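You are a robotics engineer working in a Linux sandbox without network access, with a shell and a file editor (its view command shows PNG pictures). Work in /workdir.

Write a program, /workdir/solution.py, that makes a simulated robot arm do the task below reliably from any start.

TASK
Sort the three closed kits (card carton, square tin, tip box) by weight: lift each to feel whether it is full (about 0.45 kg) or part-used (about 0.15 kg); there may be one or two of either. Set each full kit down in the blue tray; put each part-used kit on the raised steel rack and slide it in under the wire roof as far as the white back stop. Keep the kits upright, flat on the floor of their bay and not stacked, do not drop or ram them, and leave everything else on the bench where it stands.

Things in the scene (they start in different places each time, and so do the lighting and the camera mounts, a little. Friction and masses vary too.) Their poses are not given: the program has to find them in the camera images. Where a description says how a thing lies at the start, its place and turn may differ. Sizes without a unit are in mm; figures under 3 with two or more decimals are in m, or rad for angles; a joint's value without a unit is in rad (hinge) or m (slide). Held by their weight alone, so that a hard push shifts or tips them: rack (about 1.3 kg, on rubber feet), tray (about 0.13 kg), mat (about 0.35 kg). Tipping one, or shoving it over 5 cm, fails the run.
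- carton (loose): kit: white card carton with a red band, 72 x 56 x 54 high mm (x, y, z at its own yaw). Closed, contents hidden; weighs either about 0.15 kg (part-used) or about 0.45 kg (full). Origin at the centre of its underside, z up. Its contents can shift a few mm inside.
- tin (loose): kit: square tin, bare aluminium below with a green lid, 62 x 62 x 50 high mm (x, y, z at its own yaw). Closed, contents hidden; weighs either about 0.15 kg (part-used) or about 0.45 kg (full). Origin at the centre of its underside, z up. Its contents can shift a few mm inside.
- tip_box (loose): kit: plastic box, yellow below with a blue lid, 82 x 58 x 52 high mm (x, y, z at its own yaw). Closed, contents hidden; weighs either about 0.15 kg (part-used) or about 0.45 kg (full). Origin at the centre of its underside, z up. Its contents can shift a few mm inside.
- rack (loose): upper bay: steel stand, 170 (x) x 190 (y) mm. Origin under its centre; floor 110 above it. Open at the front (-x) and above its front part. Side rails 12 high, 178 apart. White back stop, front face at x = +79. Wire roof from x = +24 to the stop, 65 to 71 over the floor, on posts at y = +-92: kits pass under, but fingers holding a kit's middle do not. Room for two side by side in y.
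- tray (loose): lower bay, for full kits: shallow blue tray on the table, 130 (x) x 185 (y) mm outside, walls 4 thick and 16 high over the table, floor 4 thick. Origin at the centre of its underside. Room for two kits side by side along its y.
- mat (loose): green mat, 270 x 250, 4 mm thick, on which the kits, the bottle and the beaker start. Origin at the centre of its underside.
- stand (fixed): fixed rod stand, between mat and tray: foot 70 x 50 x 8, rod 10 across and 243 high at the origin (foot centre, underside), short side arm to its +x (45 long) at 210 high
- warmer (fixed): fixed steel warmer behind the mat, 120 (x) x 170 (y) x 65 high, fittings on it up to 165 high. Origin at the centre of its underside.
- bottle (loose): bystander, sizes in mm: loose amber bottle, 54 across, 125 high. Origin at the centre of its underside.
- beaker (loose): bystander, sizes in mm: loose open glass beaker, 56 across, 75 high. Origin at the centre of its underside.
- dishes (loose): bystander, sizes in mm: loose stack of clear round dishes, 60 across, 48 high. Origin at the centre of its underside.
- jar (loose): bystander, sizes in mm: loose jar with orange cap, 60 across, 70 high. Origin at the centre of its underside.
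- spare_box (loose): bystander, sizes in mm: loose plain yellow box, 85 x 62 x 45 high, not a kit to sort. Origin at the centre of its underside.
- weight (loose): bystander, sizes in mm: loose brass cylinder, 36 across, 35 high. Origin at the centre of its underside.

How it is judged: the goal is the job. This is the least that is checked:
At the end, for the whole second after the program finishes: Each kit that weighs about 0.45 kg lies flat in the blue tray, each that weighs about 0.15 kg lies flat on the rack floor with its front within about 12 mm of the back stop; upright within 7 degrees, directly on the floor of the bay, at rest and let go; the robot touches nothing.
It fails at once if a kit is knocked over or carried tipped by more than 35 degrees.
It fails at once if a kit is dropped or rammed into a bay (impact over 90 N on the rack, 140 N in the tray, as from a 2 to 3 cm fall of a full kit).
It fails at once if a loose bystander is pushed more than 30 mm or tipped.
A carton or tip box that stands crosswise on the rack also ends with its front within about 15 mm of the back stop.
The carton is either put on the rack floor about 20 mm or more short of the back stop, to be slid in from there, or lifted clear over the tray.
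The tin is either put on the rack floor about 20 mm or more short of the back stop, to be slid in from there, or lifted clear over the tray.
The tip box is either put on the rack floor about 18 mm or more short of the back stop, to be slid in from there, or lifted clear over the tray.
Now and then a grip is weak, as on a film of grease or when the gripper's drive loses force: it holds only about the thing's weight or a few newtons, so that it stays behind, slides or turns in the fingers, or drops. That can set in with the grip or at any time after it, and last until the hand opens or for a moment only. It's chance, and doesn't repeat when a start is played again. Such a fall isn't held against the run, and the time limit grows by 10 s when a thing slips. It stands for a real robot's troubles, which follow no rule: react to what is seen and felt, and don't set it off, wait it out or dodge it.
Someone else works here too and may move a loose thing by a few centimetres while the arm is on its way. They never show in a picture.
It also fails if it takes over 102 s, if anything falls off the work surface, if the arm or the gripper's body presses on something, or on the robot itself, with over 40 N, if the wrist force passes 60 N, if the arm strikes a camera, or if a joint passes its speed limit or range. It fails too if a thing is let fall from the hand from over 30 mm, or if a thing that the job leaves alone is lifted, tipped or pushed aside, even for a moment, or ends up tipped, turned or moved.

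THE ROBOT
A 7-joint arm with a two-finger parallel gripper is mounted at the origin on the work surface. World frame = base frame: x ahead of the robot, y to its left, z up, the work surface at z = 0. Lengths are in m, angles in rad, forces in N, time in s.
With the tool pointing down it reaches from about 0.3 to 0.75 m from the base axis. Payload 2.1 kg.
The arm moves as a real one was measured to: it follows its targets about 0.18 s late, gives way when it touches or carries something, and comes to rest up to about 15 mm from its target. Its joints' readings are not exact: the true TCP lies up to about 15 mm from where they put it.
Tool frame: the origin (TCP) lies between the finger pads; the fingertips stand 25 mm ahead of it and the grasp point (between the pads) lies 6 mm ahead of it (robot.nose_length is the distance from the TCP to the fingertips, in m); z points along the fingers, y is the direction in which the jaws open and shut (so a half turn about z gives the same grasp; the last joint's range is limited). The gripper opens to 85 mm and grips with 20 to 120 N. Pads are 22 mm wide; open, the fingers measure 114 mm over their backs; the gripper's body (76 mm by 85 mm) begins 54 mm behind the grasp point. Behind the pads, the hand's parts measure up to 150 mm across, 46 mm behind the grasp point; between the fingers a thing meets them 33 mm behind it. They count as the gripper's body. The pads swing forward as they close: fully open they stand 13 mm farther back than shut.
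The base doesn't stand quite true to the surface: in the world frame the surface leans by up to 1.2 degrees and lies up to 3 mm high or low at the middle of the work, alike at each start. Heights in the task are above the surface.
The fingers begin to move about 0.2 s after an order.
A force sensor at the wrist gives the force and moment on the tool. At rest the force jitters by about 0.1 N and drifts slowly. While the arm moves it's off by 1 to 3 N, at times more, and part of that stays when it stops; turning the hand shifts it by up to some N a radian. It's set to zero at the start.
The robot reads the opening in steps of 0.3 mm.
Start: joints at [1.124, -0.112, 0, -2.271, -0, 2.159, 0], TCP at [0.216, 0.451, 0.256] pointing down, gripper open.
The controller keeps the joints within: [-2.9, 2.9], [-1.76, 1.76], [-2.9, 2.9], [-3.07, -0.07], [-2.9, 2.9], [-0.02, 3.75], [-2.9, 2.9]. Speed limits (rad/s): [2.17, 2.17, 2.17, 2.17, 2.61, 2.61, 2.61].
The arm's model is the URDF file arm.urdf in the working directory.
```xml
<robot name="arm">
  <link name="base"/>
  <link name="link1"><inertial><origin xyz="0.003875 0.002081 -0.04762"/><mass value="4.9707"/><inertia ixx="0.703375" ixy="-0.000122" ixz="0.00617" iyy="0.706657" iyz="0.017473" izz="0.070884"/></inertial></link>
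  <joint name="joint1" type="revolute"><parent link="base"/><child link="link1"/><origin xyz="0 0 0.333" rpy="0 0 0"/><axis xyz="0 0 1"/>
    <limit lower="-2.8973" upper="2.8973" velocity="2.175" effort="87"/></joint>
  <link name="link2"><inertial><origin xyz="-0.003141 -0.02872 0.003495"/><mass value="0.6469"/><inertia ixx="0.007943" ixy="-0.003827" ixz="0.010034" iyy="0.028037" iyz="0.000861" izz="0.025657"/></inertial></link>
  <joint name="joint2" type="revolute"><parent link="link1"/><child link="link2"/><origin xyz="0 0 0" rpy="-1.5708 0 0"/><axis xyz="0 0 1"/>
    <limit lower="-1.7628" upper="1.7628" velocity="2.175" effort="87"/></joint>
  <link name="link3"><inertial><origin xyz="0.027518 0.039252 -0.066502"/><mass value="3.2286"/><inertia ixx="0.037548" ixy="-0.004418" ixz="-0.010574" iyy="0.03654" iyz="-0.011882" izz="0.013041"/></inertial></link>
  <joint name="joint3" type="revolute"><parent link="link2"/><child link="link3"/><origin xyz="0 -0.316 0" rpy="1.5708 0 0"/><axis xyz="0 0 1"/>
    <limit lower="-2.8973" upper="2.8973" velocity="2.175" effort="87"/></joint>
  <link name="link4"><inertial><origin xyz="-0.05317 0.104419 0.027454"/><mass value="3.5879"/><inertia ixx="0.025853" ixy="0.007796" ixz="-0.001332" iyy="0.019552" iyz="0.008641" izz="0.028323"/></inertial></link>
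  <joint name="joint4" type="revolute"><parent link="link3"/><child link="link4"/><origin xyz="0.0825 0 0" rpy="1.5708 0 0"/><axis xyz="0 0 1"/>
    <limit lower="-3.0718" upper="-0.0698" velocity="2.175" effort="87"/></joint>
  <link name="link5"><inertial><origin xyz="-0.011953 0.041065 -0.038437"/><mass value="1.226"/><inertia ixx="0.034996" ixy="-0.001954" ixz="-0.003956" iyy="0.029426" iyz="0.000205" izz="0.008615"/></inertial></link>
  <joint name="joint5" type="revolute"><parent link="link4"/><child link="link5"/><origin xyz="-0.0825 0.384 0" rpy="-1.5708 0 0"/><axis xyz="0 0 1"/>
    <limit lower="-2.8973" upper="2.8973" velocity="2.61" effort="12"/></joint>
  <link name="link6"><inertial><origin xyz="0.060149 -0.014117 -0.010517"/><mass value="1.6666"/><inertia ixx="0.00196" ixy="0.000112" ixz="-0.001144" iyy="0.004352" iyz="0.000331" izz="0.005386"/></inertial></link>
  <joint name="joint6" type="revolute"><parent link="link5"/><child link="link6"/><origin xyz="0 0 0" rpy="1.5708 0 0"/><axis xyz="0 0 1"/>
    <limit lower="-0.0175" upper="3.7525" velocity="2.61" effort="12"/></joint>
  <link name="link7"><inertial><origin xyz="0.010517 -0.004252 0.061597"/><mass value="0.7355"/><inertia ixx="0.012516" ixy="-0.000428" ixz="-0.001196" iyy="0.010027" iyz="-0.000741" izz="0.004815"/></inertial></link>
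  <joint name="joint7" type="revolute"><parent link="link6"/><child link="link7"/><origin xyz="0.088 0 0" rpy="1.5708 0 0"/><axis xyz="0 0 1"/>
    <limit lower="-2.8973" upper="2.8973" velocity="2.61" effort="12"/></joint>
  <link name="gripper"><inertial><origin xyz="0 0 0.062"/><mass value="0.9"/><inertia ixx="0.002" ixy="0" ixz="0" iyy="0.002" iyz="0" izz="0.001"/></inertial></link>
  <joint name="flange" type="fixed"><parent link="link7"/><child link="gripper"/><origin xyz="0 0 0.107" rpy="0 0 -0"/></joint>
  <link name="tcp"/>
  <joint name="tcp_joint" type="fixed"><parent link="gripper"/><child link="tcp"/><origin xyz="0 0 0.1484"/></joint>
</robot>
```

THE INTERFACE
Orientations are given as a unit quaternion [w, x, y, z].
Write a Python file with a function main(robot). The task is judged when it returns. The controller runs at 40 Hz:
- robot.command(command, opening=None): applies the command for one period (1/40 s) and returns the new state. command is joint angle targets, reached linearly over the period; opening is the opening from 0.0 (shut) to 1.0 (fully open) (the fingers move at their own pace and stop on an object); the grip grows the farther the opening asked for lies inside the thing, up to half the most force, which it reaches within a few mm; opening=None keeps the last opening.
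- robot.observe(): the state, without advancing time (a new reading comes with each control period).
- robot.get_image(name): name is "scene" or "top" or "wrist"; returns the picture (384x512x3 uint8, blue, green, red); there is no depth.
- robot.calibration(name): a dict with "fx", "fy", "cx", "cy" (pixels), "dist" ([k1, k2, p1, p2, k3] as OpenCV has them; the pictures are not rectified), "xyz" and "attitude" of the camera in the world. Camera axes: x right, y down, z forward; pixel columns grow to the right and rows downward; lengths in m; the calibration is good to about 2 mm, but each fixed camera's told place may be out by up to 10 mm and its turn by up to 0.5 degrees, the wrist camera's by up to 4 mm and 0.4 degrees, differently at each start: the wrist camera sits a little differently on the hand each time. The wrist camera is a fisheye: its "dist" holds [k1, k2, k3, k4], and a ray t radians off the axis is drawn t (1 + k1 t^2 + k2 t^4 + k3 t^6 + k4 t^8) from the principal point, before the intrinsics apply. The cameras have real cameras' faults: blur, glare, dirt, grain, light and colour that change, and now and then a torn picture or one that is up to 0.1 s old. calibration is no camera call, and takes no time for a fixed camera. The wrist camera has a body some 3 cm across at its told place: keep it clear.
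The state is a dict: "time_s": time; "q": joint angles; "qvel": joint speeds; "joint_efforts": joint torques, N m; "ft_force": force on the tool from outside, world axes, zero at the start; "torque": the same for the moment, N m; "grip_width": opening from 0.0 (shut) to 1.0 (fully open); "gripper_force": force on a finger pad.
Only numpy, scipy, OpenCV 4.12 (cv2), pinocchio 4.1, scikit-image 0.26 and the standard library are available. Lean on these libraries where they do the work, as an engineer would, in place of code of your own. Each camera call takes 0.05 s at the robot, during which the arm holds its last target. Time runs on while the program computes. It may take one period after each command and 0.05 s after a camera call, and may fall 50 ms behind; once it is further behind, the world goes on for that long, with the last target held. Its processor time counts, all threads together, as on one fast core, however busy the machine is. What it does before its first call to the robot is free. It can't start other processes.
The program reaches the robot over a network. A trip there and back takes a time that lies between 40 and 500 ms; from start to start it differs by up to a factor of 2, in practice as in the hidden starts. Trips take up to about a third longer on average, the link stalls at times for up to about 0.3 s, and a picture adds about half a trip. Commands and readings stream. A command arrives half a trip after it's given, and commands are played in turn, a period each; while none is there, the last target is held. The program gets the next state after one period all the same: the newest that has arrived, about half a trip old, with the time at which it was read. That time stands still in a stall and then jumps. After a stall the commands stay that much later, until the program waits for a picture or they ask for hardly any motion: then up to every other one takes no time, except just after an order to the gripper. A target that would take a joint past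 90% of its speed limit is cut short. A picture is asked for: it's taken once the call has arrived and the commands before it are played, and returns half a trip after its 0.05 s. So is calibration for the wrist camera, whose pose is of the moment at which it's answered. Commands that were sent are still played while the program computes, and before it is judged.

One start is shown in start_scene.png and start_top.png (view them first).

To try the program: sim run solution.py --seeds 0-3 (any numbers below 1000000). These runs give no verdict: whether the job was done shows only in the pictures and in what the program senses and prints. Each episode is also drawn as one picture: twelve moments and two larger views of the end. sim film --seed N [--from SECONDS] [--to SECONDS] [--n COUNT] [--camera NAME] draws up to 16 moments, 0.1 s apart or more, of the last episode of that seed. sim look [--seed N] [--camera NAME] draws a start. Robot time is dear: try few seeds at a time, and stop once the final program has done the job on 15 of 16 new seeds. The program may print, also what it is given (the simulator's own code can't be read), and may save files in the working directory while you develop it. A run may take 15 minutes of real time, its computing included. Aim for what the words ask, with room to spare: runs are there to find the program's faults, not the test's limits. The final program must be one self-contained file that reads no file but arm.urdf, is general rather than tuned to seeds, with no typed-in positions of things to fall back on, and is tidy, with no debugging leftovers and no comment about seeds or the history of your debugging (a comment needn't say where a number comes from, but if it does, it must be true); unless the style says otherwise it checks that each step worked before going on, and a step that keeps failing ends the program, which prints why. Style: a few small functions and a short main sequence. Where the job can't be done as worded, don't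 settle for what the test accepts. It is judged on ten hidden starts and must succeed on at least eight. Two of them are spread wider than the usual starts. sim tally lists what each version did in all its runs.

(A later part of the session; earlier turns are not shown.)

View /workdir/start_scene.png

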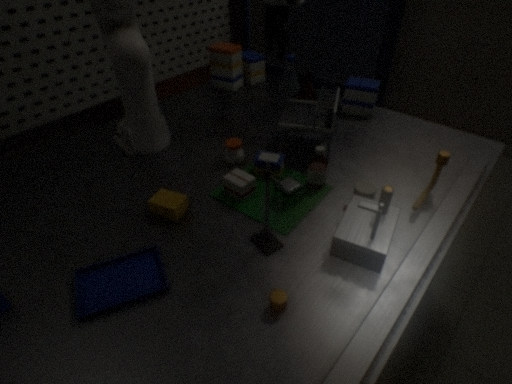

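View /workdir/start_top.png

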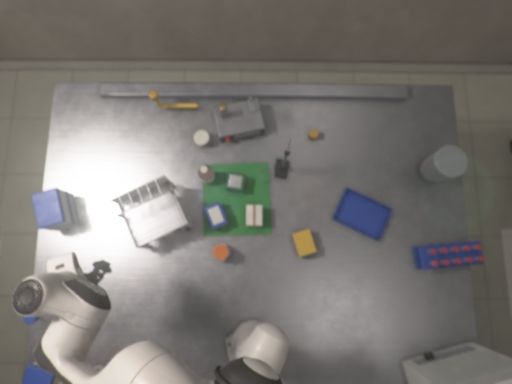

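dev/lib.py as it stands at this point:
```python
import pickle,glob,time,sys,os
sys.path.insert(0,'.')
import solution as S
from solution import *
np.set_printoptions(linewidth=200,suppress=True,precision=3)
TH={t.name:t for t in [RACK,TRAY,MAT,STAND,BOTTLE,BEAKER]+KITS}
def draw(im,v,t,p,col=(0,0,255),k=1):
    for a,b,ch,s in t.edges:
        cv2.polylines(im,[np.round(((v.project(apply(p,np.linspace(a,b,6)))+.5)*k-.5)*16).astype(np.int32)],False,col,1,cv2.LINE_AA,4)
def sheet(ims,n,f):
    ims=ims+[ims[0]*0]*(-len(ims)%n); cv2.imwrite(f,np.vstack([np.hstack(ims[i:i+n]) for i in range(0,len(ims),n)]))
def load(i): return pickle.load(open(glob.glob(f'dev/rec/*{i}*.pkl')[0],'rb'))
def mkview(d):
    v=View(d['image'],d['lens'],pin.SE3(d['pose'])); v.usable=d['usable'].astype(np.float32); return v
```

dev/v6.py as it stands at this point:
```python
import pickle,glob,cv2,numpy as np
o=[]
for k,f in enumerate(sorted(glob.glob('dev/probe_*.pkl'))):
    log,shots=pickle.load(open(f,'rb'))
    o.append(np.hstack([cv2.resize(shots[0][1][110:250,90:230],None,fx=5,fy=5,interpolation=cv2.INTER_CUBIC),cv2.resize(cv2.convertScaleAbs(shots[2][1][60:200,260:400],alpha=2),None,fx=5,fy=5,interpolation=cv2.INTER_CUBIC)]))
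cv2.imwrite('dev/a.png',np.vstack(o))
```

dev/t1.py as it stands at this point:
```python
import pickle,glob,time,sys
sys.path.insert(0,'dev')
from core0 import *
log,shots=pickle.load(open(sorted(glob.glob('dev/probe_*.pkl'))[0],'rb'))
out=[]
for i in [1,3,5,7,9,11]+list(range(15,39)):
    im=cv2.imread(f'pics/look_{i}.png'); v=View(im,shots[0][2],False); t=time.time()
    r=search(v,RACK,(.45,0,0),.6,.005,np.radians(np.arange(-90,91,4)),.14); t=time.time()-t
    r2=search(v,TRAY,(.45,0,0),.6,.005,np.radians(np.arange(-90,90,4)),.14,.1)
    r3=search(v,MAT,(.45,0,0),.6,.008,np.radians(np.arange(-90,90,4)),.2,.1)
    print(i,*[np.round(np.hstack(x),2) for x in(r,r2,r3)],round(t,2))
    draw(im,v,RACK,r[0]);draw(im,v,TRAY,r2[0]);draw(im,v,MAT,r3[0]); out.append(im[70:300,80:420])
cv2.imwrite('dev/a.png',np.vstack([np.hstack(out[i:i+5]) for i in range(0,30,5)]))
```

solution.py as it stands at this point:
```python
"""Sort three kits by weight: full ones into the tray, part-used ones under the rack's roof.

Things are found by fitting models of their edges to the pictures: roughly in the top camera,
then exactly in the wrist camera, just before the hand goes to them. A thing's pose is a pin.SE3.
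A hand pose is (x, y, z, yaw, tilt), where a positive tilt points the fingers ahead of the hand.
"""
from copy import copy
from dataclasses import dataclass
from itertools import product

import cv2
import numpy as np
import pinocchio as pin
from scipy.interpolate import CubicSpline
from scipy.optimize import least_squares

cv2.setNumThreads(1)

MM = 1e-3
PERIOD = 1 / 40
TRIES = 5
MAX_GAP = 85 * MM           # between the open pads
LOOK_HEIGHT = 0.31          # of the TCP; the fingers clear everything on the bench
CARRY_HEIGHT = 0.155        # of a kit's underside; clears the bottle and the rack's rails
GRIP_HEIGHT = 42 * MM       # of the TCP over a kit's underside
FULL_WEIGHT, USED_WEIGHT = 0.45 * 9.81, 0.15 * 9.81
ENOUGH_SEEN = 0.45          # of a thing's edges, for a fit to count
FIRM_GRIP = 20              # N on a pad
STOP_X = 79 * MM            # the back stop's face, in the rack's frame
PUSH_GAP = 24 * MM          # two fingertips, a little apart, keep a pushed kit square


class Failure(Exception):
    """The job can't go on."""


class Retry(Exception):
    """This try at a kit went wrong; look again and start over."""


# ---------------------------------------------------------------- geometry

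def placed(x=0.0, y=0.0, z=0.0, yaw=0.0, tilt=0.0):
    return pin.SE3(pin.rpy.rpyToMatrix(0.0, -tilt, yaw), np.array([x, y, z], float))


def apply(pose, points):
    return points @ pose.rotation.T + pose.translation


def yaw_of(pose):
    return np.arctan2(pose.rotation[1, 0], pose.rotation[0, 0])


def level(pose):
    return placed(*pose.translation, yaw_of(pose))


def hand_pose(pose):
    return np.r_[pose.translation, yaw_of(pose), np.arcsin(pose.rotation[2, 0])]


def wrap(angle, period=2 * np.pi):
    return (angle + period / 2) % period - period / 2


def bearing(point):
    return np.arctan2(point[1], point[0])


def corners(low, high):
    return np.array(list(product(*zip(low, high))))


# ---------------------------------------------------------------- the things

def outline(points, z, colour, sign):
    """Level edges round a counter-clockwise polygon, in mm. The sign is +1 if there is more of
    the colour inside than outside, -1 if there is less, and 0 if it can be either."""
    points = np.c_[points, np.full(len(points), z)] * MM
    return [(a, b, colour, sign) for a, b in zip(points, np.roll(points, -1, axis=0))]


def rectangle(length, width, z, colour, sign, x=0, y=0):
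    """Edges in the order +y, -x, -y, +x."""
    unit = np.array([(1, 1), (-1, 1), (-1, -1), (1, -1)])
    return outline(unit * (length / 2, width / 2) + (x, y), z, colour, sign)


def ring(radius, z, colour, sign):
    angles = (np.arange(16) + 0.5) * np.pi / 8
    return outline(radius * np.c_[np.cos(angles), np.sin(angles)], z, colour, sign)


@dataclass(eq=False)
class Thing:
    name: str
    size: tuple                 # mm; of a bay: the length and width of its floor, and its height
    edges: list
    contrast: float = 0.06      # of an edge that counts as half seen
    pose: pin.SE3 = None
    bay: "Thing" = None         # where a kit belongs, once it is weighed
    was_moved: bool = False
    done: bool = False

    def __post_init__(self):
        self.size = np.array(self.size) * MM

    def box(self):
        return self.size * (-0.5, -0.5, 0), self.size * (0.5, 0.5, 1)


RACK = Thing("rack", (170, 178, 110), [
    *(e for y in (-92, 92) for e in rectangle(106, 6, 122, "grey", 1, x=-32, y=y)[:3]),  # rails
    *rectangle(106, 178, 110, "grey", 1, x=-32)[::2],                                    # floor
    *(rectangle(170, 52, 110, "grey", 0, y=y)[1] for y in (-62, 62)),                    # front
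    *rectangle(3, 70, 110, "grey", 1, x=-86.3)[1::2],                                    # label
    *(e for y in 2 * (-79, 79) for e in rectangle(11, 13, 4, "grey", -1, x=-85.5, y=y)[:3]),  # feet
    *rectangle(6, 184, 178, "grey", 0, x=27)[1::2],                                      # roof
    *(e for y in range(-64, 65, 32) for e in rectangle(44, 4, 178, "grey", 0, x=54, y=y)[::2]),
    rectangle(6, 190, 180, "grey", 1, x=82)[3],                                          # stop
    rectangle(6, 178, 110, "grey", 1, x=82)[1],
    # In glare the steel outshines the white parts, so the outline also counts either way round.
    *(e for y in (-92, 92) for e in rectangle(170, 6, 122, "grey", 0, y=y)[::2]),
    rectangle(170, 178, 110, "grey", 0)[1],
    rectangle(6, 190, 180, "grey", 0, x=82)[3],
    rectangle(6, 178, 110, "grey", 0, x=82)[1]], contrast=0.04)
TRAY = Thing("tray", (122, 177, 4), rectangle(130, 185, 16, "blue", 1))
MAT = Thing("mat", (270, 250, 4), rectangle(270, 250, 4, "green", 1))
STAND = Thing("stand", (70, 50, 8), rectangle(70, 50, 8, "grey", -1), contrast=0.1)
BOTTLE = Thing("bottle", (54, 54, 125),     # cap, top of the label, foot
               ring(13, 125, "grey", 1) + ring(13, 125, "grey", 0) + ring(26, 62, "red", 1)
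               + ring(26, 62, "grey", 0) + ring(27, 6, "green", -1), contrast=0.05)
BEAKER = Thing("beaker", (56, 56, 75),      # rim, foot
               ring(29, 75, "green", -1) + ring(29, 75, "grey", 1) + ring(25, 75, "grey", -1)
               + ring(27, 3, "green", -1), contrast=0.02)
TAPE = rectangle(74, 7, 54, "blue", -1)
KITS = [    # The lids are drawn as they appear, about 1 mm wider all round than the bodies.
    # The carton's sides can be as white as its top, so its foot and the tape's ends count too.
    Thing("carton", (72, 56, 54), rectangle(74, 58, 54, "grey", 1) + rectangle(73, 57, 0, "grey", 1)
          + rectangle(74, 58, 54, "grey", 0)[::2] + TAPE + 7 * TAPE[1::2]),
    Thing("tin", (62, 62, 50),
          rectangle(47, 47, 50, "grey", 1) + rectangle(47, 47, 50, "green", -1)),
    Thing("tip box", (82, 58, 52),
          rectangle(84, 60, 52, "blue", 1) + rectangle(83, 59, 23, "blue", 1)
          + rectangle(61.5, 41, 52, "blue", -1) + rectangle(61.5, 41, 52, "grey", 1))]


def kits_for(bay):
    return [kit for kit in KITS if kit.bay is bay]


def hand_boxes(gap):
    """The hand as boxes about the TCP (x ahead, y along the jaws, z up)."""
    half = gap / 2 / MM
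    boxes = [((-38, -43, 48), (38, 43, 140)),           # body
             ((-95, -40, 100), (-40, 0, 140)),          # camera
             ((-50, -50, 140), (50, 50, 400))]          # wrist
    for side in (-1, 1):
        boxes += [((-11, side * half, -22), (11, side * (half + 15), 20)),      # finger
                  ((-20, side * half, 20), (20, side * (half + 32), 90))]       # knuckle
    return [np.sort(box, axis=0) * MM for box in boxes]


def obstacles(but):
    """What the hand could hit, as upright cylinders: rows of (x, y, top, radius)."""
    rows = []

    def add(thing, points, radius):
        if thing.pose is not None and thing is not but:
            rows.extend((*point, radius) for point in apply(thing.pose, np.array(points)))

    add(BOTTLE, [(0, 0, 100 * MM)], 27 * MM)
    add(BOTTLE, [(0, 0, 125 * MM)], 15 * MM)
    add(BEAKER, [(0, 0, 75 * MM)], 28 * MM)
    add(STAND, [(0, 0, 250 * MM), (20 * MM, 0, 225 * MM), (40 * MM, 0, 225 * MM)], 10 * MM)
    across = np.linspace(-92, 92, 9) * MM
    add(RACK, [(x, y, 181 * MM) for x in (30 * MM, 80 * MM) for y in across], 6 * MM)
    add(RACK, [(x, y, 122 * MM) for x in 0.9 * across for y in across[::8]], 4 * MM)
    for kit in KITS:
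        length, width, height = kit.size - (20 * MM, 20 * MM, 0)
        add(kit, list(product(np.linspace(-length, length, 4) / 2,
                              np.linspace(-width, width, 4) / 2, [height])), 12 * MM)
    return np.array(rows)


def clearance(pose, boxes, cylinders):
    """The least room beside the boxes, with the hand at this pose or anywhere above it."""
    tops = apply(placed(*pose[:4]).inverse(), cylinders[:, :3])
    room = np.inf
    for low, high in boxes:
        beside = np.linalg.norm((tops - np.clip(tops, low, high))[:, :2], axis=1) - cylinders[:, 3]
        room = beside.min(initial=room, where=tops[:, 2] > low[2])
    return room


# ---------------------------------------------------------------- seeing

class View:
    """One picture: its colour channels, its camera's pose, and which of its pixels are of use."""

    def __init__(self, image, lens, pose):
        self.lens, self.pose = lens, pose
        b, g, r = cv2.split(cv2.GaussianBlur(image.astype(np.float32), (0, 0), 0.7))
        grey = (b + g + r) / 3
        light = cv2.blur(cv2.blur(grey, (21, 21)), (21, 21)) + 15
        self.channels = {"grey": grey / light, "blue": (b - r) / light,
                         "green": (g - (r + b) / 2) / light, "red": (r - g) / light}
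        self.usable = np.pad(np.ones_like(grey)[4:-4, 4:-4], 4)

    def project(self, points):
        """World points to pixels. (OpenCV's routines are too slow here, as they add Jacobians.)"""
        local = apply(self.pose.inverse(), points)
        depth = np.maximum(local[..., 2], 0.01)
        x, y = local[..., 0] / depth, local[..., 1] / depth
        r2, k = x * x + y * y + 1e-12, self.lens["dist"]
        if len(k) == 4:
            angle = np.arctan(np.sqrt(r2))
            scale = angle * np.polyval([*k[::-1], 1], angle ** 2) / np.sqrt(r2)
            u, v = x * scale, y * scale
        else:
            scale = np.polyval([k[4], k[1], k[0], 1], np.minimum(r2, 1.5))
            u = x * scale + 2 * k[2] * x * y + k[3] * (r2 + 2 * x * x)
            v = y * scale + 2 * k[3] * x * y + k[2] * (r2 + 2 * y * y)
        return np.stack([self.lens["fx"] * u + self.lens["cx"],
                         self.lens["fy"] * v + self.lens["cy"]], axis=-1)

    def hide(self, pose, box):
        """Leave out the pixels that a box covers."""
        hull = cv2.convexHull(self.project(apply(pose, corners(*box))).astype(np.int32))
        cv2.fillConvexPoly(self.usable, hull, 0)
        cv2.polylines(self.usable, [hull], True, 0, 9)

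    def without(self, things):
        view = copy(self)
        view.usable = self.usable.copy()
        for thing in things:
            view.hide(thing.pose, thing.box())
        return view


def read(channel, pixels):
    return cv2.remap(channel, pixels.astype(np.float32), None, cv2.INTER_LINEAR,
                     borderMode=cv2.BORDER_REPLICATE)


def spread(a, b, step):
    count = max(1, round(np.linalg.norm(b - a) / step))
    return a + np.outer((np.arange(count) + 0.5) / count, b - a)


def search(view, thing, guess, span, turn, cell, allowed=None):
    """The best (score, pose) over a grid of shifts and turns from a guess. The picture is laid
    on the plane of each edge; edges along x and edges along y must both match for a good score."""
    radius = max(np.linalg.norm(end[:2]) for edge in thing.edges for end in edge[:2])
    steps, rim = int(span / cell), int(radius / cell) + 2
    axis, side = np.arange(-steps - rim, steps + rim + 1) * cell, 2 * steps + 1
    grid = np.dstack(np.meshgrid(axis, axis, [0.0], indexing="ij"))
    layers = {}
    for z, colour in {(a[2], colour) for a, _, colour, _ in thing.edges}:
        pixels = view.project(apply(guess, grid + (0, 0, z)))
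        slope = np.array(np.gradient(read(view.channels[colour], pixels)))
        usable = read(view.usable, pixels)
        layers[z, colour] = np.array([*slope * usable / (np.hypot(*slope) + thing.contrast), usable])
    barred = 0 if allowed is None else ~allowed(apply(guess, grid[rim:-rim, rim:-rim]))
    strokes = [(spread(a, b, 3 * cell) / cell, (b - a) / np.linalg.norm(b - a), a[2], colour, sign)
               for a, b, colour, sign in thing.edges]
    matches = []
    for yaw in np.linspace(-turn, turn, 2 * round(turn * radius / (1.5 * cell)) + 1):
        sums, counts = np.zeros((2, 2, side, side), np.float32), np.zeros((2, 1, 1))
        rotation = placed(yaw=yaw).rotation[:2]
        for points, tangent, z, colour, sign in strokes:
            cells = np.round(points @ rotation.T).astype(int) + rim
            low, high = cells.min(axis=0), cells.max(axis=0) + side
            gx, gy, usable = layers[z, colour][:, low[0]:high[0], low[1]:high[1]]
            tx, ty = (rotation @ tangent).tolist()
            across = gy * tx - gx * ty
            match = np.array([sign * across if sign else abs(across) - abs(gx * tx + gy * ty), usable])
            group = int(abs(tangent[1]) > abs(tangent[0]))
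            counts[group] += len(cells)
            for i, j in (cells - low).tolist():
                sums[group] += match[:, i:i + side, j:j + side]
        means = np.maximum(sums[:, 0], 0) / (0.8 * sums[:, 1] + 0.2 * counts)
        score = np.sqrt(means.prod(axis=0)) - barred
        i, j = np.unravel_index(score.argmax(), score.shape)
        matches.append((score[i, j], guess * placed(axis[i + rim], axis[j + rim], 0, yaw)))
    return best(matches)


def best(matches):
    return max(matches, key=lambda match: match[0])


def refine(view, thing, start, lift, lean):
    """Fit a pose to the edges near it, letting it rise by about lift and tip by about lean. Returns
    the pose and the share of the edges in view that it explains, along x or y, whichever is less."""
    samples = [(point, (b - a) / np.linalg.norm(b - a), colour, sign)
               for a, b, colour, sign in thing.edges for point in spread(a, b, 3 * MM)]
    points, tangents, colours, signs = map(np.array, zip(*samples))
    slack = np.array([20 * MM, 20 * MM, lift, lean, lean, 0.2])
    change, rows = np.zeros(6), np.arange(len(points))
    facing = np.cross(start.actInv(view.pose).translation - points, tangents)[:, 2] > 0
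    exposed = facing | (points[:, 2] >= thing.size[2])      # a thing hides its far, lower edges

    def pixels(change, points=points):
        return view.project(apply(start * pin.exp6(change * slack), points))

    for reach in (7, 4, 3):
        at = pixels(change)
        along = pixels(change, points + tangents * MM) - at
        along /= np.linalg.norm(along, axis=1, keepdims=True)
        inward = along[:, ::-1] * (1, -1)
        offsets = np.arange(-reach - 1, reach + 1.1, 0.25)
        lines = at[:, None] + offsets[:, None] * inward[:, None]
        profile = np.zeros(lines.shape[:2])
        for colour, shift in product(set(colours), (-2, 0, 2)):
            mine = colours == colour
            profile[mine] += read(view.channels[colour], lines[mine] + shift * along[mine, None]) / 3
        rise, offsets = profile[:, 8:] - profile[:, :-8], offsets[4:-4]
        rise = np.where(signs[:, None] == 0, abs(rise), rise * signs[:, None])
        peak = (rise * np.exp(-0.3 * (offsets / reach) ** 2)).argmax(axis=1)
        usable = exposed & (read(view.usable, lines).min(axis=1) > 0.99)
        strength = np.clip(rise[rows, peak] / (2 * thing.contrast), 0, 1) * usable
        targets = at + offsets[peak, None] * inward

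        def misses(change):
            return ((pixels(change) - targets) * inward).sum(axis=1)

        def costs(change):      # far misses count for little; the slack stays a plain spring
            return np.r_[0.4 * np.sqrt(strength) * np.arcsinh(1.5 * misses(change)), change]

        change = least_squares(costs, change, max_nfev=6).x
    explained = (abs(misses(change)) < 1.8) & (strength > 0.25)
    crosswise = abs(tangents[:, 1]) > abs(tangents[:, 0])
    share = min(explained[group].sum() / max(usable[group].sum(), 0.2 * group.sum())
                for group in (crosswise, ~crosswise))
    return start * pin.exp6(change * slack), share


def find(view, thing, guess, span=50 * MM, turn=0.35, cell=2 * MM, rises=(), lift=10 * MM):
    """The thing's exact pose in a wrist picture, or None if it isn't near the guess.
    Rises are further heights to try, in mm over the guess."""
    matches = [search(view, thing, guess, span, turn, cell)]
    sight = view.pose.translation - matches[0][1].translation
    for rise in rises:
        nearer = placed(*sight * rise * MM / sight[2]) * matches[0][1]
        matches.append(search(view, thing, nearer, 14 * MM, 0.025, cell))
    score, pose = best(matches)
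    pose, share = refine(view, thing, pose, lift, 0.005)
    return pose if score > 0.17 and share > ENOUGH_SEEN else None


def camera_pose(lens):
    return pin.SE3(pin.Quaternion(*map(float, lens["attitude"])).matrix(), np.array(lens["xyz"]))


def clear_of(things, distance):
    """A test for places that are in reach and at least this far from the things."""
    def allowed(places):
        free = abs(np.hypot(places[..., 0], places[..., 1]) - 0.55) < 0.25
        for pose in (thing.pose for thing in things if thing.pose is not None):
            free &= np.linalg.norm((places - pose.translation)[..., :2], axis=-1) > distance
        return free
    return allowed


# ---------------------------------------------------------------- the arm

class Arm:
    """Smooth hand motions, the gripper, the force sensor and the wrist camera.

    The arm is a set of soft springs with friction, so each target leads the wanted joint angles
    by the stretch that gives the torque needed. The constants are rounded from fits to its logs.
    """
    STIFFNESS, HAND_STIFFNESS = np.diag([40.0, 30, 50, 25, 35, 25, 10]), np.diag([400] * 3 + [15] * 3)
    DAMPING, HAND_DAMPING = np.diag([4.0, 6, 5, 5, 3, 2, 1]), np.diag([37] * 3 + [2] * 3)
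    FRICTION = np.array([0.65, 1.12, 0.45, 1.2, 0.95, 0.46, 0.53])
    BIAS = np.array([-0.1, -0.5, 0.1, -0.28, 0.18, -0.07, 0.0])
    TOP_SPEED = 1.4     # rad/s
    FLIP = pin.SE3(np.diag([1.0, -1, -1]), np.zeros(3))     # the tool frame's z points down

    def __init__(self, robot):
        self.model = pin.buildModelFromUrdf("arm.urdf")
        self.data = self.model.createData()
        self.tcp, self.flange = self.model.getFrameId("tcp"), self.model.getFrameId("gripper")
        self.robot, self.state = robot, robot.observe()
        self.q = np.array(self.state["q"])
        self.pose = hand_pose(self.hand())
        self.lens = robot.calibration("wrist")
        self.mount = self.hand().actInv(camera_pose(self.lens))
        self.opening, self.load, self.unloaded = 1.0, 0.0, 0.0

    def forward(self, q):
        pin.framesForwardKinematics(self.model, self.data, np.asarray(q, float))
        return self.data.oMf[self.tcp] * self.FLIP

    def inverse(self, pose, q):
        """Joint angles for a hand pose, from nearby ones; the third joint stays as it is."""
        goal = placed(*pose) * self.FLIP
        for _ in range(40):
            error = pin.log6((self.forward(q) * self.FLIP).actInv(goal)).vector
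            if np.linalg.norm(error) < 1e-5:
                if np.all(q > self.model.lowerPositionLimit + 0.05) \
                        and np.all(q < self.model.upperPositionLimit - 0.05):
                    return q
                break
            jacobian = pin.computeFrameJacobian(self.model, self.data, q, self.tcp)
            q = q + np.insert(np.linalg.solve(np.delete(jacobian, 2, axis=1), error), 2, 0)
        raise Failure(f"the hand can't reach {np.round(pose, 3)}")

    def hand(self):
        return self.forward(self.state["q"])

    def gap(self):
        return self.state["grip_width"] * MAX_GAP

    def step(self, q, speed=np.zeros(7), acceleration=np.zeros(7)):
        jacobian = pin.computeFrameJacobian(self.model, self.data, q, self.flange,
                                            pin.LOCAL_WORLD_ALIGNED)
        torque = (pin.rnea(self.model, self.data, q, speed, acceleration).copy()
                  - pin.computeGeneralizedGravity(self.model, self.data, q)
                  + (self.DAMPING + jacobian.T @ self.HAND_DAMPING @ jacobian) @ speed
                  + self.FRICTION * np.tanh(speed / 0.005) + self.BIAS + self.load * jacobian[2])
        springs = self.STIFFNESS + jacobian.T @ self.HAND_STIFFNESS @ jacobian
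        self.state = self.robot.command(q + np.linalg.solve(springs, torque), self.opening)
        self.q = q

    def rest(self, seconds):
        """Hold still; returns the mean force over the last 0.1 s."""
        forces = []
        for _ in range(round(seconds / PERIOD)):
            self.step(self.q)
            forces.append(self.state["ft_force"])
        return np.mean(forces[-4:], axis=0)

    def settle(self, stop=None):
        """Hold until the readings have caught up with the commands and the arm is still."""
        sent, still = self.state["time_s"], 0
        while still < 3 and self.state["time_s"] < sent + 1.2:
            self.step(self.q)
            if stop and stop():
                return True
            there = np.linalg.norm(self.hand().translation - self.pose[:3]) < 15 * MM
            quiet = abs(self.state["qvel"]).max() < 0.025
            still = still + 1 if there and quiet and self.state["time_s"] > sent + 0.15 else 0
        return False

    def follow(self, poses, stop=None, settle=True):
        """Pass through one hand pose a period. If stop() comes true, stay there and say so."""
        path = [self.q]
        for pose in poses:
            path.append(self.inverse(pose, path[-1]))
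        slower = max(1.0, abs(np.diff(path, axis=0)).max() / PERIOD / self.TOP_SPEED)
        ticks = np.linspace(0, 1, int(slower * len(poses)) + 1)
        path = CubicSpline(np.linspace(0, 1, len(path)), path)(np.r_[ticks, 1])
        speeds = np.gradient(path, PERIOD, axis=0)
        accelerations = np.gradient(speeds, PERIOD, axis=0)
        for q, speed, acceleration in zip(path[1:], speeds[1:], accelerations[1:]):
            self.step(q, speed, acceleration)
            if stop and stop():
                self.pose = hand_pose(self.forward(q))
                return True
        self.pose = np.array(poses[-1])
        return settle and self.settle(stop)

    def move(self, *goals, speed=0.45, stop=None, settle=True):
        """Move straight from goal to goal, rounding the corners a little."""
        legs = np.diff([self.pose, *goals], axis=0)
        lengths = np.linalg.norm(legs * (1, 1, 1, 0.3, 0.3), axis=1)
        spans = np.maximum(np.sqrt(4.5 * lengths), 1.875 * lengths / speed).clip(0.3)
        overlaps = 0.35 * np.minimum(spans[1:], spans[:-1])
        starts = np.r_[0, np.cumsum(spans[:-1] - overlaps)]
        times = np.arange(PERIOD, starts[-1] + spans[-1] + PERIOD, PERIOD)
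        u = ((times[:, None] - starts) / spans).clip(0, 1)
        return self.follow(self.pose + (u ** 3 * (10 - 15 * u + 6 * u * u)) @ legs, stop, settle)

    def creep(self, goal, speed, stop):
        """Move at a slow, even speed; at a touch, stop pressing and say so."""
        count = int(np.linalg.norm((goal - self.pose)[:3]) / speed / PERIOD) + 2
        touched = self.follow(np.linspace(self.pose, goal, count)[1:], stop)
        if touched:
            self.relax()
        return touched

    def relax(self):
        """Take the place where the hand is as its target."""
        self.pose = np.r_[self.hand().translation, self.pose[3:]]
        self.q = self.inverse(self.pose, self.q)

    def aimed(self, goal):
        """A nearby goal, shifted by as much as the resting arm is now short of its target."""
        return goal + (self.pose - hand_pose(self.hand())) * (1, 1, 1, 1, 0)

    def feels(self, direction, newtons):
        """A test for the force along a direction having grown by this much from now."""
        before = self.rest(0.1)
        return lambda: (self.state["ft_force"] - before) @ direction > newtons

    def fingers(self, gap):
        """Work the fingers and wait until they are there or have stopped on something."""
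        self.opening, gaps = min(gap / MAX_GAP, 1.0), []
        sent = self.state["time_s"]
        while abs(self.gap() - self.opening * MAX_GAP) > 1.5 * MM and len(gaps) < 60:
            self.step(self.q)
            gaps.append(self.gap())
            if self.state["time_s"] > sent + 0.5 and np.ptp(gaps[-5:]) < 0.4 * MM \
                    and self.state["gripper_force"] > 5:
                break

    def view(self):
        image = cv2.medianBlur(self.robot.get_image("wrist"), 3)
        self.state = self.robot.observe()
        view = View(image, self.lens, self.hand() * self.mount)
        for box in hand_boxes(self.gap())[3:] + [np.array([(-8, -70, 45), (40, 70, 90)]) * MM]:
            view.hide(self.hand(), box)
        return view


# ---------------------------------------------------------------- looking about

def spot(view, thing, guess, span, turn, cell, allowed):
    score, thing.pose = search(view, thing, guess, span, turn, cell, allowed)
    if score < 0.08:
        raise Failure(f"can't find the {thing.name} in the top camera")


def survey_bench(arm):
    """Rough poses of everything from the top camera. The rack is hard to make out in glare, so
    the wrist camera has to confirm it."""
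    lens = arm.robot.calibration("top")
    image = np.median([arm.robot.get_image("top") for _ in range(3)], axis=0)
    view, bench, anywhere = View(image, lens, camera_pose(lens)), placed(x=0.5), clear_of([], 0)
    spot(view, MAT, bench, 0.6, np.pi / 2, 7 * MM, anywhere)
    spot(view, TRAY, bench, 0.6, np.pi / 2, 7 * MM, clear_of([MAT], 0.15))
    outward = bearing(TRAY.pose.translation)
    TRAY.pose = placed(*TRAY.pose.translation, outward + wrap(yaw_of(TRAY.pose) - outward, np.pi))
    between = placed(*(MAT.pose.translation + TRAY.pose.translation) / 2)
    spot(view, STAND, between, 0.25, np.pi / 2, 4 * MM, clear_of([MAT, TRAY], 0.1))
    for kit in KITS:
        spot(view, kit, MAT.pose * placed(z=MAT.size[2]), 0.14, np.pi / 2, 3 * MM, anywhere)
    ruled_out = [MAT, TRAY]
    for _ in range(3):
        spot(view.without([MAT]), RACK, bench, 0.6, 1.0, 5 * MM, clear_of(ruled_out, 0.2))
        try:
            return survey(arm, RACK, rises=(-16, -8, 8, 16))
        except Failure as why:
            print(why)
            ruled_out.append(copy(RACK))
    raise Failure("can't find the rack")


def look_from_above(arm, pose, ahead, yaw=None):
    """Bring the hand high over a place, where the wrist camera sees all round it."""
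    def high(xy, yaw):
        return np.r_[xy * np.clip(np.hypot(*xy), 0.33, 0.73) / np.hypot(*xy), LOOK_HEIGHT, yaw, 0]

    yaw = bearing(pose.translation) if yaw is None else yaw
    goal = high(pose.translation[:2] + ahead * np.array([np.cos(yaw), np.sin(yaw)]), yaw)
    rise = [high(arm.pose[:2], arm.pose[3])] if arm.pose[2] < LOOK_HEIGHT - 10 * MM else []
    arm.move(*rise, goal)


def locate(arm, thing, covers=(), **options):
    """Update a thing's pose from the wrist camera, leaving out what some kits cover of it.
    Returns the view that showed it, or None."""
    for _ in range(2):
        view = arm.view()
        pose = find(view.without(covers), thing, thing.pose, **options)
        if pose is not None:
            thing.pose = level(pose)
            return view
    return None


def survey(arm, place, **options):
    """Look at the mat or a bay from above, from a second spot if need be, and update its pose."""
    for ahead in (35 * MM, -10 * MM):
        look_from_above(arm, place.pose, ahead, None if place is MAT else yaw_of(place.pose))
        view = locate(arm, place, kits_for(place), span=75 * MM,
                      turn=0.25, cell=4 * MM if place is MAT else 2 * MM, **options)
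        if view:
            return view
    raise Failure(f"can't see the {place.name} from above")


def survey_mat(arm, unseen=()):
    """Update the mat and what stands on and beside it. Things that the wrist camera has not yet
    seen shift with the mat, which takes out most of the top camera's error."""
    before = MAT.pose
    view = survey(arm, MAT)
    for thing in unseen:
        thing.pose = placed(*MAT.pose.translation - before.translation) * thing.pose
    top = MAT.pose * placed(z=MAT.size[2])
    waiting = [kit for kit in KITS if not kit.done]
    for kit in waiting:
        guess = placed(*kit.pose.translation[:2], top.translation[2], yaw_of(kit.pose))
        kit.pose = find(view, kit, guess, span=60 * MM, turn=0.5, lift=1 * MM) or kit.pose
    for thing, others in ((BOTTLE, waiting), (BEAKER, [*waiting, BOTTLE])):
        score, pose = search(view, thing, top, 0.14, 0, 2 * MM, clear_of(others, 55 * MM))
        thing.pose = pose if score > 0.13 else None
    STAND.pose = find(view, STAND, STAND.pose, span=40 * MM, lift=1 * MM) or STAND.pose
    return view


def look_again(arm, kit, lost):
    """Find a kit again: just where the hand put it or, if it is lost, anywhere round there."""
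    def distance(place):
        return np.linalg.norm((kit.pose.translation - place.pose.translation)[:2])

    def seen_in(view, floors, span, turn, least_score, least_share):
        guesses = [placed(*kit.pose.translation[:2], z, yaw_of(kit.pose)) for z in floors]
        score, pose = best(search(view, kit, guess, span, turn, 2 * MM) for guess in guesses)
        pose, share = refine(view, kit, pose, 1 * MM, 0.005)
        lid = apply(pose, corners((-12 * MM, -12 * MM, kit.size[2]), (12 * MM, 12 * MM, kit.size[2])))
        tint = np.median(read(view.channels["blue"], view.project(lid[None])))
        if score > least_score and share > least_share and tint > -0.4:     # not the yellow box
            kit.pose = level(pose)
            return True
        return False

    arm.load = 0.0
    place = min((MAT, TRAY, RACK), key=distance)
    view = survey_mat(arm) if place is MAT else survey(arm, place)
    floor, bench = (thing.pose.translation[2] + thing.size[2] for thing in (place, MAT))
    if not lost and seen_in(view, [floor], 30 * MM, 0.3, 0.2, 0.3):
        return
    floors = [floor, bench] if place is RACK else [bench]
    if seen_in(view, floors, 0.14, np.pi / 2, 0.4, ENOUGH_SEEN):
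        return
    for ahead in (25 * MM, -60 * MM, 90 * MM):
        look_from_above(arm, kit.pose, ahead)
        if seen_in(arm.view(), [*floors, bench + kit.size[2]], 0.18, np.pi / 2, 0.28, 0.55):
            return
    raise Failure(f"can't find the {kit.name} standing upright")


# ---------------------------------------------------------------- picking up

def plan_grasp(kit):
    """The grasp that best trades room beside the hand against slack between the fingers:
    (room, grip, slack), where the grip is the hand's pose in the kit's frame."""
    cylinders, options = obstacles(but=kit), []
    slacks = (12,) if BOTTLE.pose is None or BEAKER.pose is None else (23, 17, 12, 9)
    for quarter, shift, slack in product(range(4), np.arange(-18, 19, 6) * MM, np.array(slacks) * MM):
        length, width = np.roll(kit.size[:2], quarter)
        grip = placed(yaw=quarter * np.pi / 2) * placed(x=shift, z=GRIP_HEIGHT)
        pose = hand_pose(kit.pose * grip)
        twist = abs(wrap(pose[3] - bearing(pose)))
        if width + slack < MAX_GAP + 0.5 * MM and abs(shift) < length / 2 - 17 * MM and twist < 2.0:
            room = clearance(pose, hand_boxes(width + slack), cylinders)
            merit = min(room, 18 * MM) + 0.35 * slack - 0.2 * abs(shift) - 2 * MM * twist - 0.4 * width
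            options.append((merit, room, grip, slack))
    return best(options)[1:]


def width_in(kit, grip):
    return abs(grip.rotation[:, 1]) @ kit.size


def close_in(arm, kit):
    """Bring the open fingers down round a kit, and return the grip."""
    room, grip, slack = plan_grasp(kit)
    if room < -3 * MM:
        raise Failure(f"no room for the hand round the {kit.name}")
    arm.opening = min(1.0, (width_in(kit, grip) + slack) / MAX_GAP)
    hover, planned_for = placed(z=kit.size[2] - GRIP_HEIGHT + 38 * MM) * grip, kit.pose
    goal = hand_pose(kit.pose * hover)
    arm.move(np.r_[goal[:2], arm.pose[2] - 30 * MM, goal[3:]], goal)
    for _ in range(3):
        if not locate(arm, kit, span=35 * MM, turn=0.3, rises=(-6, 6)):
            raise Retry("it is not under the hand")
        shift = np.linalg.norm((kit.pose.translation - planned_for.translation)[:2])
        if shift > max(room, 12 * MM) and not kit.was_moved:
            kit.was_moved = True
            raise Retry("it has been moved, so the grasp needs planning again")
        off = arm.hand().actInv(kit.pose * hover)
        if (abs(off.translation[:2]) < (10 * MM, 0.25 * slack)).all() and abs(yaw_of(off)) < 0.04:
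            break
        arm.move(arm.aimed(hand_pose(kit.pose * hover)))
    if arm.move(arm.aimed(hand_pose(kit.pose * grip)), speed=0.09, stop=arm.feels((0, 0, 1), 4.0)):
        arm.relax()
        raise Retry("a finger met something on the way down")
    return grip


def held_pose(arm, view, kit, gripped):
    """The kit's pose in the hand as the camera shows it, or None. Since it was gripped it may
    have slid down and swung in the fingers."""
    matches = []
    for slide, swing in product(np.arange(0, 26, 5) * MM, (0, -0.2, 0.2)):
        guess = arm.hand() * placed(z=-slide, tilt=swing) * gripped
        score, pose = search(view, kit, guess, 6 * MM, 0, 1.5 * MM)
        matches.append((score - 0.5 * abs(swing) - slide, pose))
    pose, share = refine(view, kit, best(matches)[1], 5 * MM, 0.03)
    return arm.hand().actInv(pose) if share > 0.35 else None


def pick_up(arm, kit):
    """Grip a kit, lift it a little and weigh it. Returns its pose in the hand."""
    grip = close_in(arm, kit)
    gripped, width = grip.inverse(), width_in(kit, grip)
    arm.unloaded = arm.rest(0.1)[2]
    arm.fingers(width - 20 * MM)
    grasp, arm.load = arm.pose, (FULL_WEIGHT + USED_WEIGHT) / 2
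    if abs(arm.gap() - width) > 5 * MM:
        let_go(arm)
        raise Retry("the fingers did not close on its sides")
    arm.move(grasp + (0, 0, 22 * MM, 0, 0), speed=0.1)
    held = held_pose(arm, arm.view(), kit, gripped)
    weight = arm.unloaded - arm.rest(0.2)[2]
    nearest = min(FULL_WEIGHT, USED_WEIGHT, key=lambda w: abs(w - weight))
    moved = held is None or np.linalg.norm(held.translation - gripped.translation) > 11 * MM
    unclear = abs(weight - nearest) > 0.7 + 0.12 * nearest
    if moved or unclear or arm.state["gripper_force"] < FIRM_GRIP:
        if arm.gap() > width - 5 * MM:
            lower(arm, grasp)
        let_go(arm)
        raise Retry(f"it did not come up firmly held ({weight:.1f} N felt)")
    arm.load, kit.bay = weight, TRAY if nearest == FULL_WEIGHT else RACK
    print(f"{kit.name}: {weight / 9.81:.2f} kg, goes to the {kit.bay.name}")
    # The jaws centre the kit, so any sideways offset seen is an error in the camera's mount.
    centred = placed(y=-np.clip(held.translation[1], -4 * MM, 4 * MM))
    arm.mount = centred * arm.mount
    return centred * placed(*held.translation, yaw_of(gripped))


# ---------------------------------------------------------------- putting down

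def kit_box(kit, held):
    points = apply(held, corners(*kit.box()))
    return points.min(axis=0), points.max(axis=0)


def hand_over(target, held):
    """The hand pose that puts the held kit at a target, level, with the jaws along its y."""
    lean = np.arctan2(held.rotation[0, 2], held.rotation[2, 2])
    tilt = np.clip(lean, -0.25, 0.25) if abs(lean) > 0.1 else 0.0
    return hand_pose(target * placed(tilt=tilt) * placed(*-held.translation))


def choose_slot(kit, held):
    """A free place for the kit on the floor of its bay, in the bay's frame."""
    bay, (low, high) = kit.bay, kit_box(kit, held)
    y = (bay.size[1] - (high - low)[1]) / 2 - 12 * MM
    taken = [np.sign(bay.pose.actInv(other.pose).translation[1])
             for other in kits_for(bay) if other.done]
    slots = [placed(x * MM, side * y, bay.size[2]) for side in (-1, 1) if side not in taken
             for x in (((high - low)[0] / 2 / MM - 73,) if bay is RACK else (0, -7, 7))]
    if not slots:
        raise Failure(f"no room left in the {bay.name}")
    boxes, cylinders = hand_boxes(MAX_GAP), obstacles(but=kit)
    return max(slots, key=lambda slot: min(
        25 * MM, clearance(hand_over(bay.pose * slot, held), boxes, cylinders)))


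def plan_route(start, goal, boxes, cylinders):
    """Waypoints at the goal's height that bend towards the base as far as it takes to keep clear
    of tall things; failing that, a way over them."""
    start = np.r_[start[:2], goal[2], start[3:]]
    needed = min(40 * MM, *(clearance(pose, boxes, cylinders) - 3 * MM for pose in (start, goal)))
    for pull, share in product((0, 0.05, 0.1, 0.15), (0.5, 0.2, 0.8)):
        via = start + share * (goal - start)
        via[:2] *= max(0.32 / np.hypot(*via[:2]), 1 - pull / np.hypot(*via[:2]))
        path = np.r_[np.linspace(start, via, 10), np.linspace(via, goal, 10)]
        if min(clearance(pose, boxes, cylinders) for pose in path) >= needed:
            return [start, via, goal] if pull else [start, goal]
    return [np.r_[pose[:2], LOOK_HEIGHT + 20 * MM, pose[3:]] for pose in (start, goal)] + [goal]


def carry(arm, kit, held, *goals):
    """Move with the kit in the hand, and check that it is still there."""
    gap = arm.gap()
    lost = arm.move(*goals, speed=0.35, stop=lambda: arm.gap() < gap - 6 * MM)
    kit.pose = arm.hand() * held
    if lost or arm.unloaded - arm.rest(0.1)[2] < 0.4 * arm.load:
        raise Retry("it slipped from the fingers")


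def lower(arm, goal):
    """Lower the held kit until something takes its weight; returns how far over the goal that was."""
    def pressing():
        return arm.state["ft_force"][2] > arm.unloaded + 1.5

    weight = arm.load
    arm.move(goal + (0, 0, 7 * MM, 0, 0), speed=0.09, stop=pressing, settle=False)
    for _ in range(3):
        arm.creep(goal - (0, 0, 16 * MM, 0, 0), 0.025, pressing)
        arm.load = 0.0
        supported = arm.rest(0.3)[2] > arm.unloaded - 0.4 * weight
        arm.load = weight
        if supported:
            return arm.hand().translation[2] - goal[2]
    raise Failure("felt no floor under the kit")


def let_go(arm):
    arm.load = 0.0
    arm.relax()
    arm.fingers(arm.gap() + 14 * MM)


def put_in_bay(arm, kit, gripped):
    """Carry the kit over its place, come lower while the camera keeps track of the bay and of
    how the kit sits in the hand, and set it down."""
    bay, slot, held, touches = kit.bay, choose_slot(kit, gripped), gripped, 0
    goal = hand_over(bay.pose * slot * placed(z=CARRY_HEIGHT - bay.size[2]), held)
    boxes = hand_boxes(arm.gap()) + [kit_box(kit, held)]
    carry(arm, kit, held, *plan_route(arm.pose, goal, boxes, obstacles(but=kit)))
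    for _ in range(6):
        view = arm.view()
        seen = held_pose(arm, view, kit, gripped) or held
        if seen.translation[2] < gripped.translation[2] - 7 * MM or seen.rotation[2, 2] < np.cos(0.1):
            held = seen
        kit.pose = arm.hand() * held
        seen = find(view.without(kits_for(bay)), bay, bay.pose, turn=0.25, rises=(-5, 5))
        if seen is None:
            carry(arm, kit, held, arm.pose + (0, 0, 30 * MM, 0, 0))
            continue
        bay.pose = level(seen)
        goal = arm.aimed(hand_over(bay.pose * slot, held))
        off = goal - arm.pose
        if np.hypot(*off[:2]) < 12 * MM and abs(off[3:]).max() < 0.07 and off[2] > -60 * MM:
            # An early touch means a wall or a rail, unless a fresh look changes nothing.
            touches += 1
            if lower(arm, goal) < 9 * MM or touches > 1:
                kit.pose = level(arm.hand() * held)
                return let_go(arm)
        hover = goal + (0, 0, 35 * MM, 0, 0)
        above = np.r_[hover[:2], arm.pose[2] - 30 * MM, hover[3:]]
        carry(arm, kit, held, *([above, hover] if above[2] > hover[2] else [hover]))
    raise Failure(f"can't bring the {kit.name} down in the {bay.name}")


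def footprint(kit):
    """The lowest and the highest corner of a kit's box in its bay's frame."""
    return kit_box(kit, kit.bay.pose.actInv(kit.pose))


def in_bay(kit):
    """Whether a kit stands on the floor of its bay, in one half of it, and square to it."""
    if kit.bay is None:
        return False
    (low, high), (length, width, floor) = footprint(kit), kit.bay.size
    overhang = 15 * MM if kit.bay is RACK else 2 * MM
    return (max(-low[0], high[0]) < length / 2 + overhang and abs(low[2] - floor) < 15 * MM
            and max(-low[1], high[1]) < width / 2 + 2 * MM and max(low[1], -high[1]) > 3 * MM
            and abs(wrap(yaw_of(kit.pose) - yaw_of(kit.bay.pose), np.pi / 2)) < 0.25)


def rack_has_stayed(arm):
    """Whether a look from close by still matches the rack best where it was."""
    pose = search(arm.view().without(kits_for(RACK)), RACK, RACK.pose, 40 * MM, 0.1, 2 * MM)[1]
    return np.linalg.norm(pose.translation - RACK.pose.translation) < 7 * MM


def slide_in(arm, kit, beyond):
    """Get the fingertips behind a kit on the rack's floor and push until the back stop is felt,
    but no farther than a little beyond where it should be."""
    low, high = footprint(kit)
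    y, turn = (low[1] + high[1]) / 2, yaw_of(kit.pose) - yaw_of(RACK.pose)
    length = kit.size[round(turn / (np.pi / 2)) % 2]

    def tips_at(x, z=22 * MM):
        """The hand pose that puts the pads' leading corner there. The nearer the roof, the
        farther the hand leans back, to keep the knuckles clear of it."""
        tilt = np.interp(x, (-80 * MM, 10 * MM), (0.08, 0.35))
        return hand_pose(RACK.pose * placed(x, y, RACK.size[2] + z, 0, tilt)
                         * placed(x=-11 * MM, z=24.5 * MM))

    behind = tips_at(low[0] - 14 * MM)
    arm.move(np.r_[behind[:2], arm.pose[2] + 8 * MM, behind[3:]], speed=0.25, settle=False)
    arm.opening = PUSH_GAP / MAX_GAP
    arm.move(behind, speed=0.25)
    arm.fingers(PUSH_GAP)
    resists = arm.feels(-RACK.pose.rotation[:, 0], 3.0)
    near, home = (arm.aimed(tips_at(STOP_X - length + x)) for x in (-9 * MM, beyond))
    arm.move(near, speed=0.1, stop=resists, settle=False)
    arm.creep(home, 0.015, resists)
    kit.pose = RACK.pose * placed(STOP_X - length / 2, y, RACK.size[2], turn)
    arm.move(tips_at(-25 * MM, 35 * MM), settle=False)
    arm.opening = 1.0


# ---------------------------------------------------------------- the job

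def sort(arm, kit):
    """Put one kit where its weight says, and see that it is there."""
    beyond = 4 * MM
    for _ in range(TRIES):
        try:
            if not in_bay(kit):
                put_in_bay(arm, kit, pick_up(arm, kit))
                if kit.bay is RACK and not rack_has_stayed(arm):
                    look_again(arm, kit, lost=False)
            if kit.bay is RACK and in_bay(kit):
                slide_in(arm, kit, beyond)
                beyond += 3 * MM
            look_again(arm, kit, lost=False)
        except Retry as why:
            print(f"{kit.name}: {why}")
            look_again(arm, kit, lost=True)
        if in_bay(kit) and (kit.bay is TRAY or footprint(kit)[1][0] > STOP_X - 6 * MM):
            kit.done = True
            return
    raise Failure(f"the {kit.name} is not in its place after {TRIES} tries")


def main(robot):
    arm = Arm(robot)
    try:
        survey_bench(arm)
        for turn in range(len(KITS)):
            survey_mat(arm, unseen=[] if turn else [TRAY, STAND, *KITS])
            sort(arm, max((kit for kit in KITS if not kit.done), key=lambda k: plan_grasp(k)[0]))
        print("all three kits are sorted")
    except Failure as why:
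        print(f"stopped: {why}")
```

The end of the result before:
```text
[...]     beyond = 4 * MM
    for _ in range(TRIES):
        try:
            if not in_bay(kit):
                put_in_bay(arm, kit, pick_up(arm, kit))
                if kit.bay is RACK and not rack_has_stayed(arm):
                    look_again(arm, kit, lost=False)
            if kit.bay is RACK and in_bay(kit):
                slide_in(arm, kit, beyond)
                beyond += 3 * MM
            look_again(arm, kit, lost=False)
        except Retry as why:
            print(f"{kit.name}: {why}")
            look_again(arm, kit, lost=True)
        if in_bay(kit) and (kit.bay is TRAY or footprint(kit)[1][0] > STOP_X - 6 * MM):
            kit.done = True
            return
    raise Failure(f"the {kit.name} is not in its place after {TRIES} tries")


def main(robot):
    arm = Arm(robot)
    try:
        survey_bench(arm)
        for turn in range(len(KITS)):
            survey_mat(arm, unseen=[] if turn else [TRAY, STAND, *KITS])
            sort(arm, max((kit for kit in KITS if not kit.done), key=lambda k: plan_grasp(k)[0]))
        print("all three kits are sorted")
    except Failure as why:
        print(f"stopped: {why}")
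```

```bash
cd /workdir; python - <<'E'
exec(open('dev/ed.py').read())
rep("tint > -0.4","tint > -0.3")
rep('''    ruled_out = [MAT, TRAY]
    for _ in range(3):
        spot(view.without([MAT]), RACK, bench, 0.6, 1.0, 5 * MM, clear_of(ruled_out, 0.2))
''','''    view, free, ruled_out = view.without([MAT]), clear_of([MAT, TRAY], 0.2), []
    for _ in range(4):
        spot(view, RACK, bench, 0.6, 1.0, 5 * MM, lambda p: free(p) & clear_of(ruled_out, 0.08)(p))
''')
rep("product((0, 0.05, 0.1, 0.15), (0.5, 0.2, 0.8))","product((0, 0.05, 0.1, 0.15, 0.2), (0.5, 0.2, 0.8))")
rep("needed = min(40 * MM","needed = min(35 * MM")
between('def put_in_bay','def footprint','''def put_in_bay(arm, kit, gripped):
    """Carry the kit over its place, come lower while the camera keeps track of the bay and of
    how the kit sits in the hand, and set it down."""
    bay, slot, held = kit.bay, choose_slot(kit, gripped), gripped
    goal = hand_over(bay.pose * slot * placed(z=CARRY_HEIGHT - bay.size[2]), held)
    boxes = hand_boxes(arm.gap()) + [kit_box(kit, held)]
    carry(arm, kit, held, *plan_route(arm.pose, goal, boxes, obstacles(but=kit)))
    touches, last_look = 0, 35 * MM
    for _ in range(7):
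        view = arm.view()
        now = held_pose(arm, view, kit, gripped) or held
        if now.translation[2] < gripped.translation[2] - 7 * MM or now.rotation[2, 2] < np.cos(0.1):
            held = now
        kit.pose = arm.hand() * held
        seen = find(view.without(kits_for(bay)), bay, bay.pose, turn=0.25, rises=(-5, 5))
        if seen is None:        # more of the bay shows from higher up
            last_look += 25 * MM
            carry(arm, kit, held, arm.pose + (0, 0, 25 * MM, 0, 0))
            continue
        bay.pose = level(seen)
        goal = arm.aimed(hand_over(bay.pose * slot, held))
        off = abs(goal - arm.pose)
        if np.hypot(*off[:2]) < 12 * MM and off[3:].max() < 0.07 and off[2] < last_look + 25 * MM:
            # An early touch means a wall or a rail, unless a fresh look changes nothing.
            touches += 1
            if lower(arm, goal) < 9 * MM or touches > 1:
                kit.pose = level(arm.hand() * held)
                return let_go(arm)
        hover = goal + (0, 0, last_look, 0, 0)
        above = np.r_[hover[:2], arm.pose[2] - 30 * MM, hover[3:]]
        carry(arm, kit, held, *([above, hover] if above[2] > hover[2] else [hover]))
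    raise Failure(f"can't bring the {kit.name} down in the {bay.name}")


''')
rep('''            kit.done = True
''','''            kit.done = True
            gap = f", {(STOP_X - footprint(kit)[1][0]) / MM:.0f} mm from the stop"
            print(f"{kit.name}: seen in the {kit.bay.name}{gap if kit.bay is RACK else ''}")
''')
save()
E
cat > dev/t9.py <<'E'
from lib import *
log,shots=pickle.load(open(sorted(glob.glob('dev/probe_*.pkl'))[0],'rb'))
class A:
  class robot:
    calibration=lambda n: shots[0][2]
    get_image=lambda n: im
    observe=lambda: shots[0][3]
def sv(*a,**k):
    c.append(hand_pose(RACK.pose)[[0,1,3]])
    if RACK.pose.translation[1]<.1 or RACK.pose.translation[0]<.3: raise Failure('no')
S.survey=sv; R=[]
for i in [1,3,5,7,9,11]+list(range(15,69)):
    im=cv2.imread(f'pics/look_{i}.png'); c=[]; survey_bench(A); R.append([np.hypot(*c[-1][:2]),*c[-1],i])
    if len(c)>1: print(i,c)
R=np.array(R); print(R[np.argsort(R[:,0])][:6],R.min(0),R.max(0))
A.robot.calibration=lambda n: shots[4][2]; arm=Arm(A.robot)
for tilt,z in((0,.155),(.08,.155),(.35,.155),(0,.2),(0,.31)):
    q=arm.q
    for r in np.arange(.5,.2,-.005):
        try: q=arm.inverse([r*.8,r*.6,z,.3,tilt],q)
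        except Failure: print(tilt,z,r); break
E
OMP_NUM_THREADS=1 python dev/t9.py
```

```text
no
41 [array([-0.06 ,  0.37 ,  0.765]), array([0.57 , 0.34 , 0.294])]
[[ 0.473  0.405  0.245  0.176 16.   ]
 [ 0.492  0.445  0.21   0.412 46.   ]
 [ 0.503  0.445  0.235  0.118 47.   ]
 [ 0.505  0.41   0.295  0.412 25.   ]
 [ 0.508  0.41   0.3    0.294 32.   ]
 [ 0.51   0.38   0.34   0.235 21.   ]] [0.473 0.38  0.185 0.118 1.   ] [ 0.72   0.635  0.455  0.471 68.   ]
0 0.155 0.2899999999999998
0.08 0.155 0.30999999999999983
0.35 0.155 0.3699999999999999
0 0.2 0.2649999999999998
```

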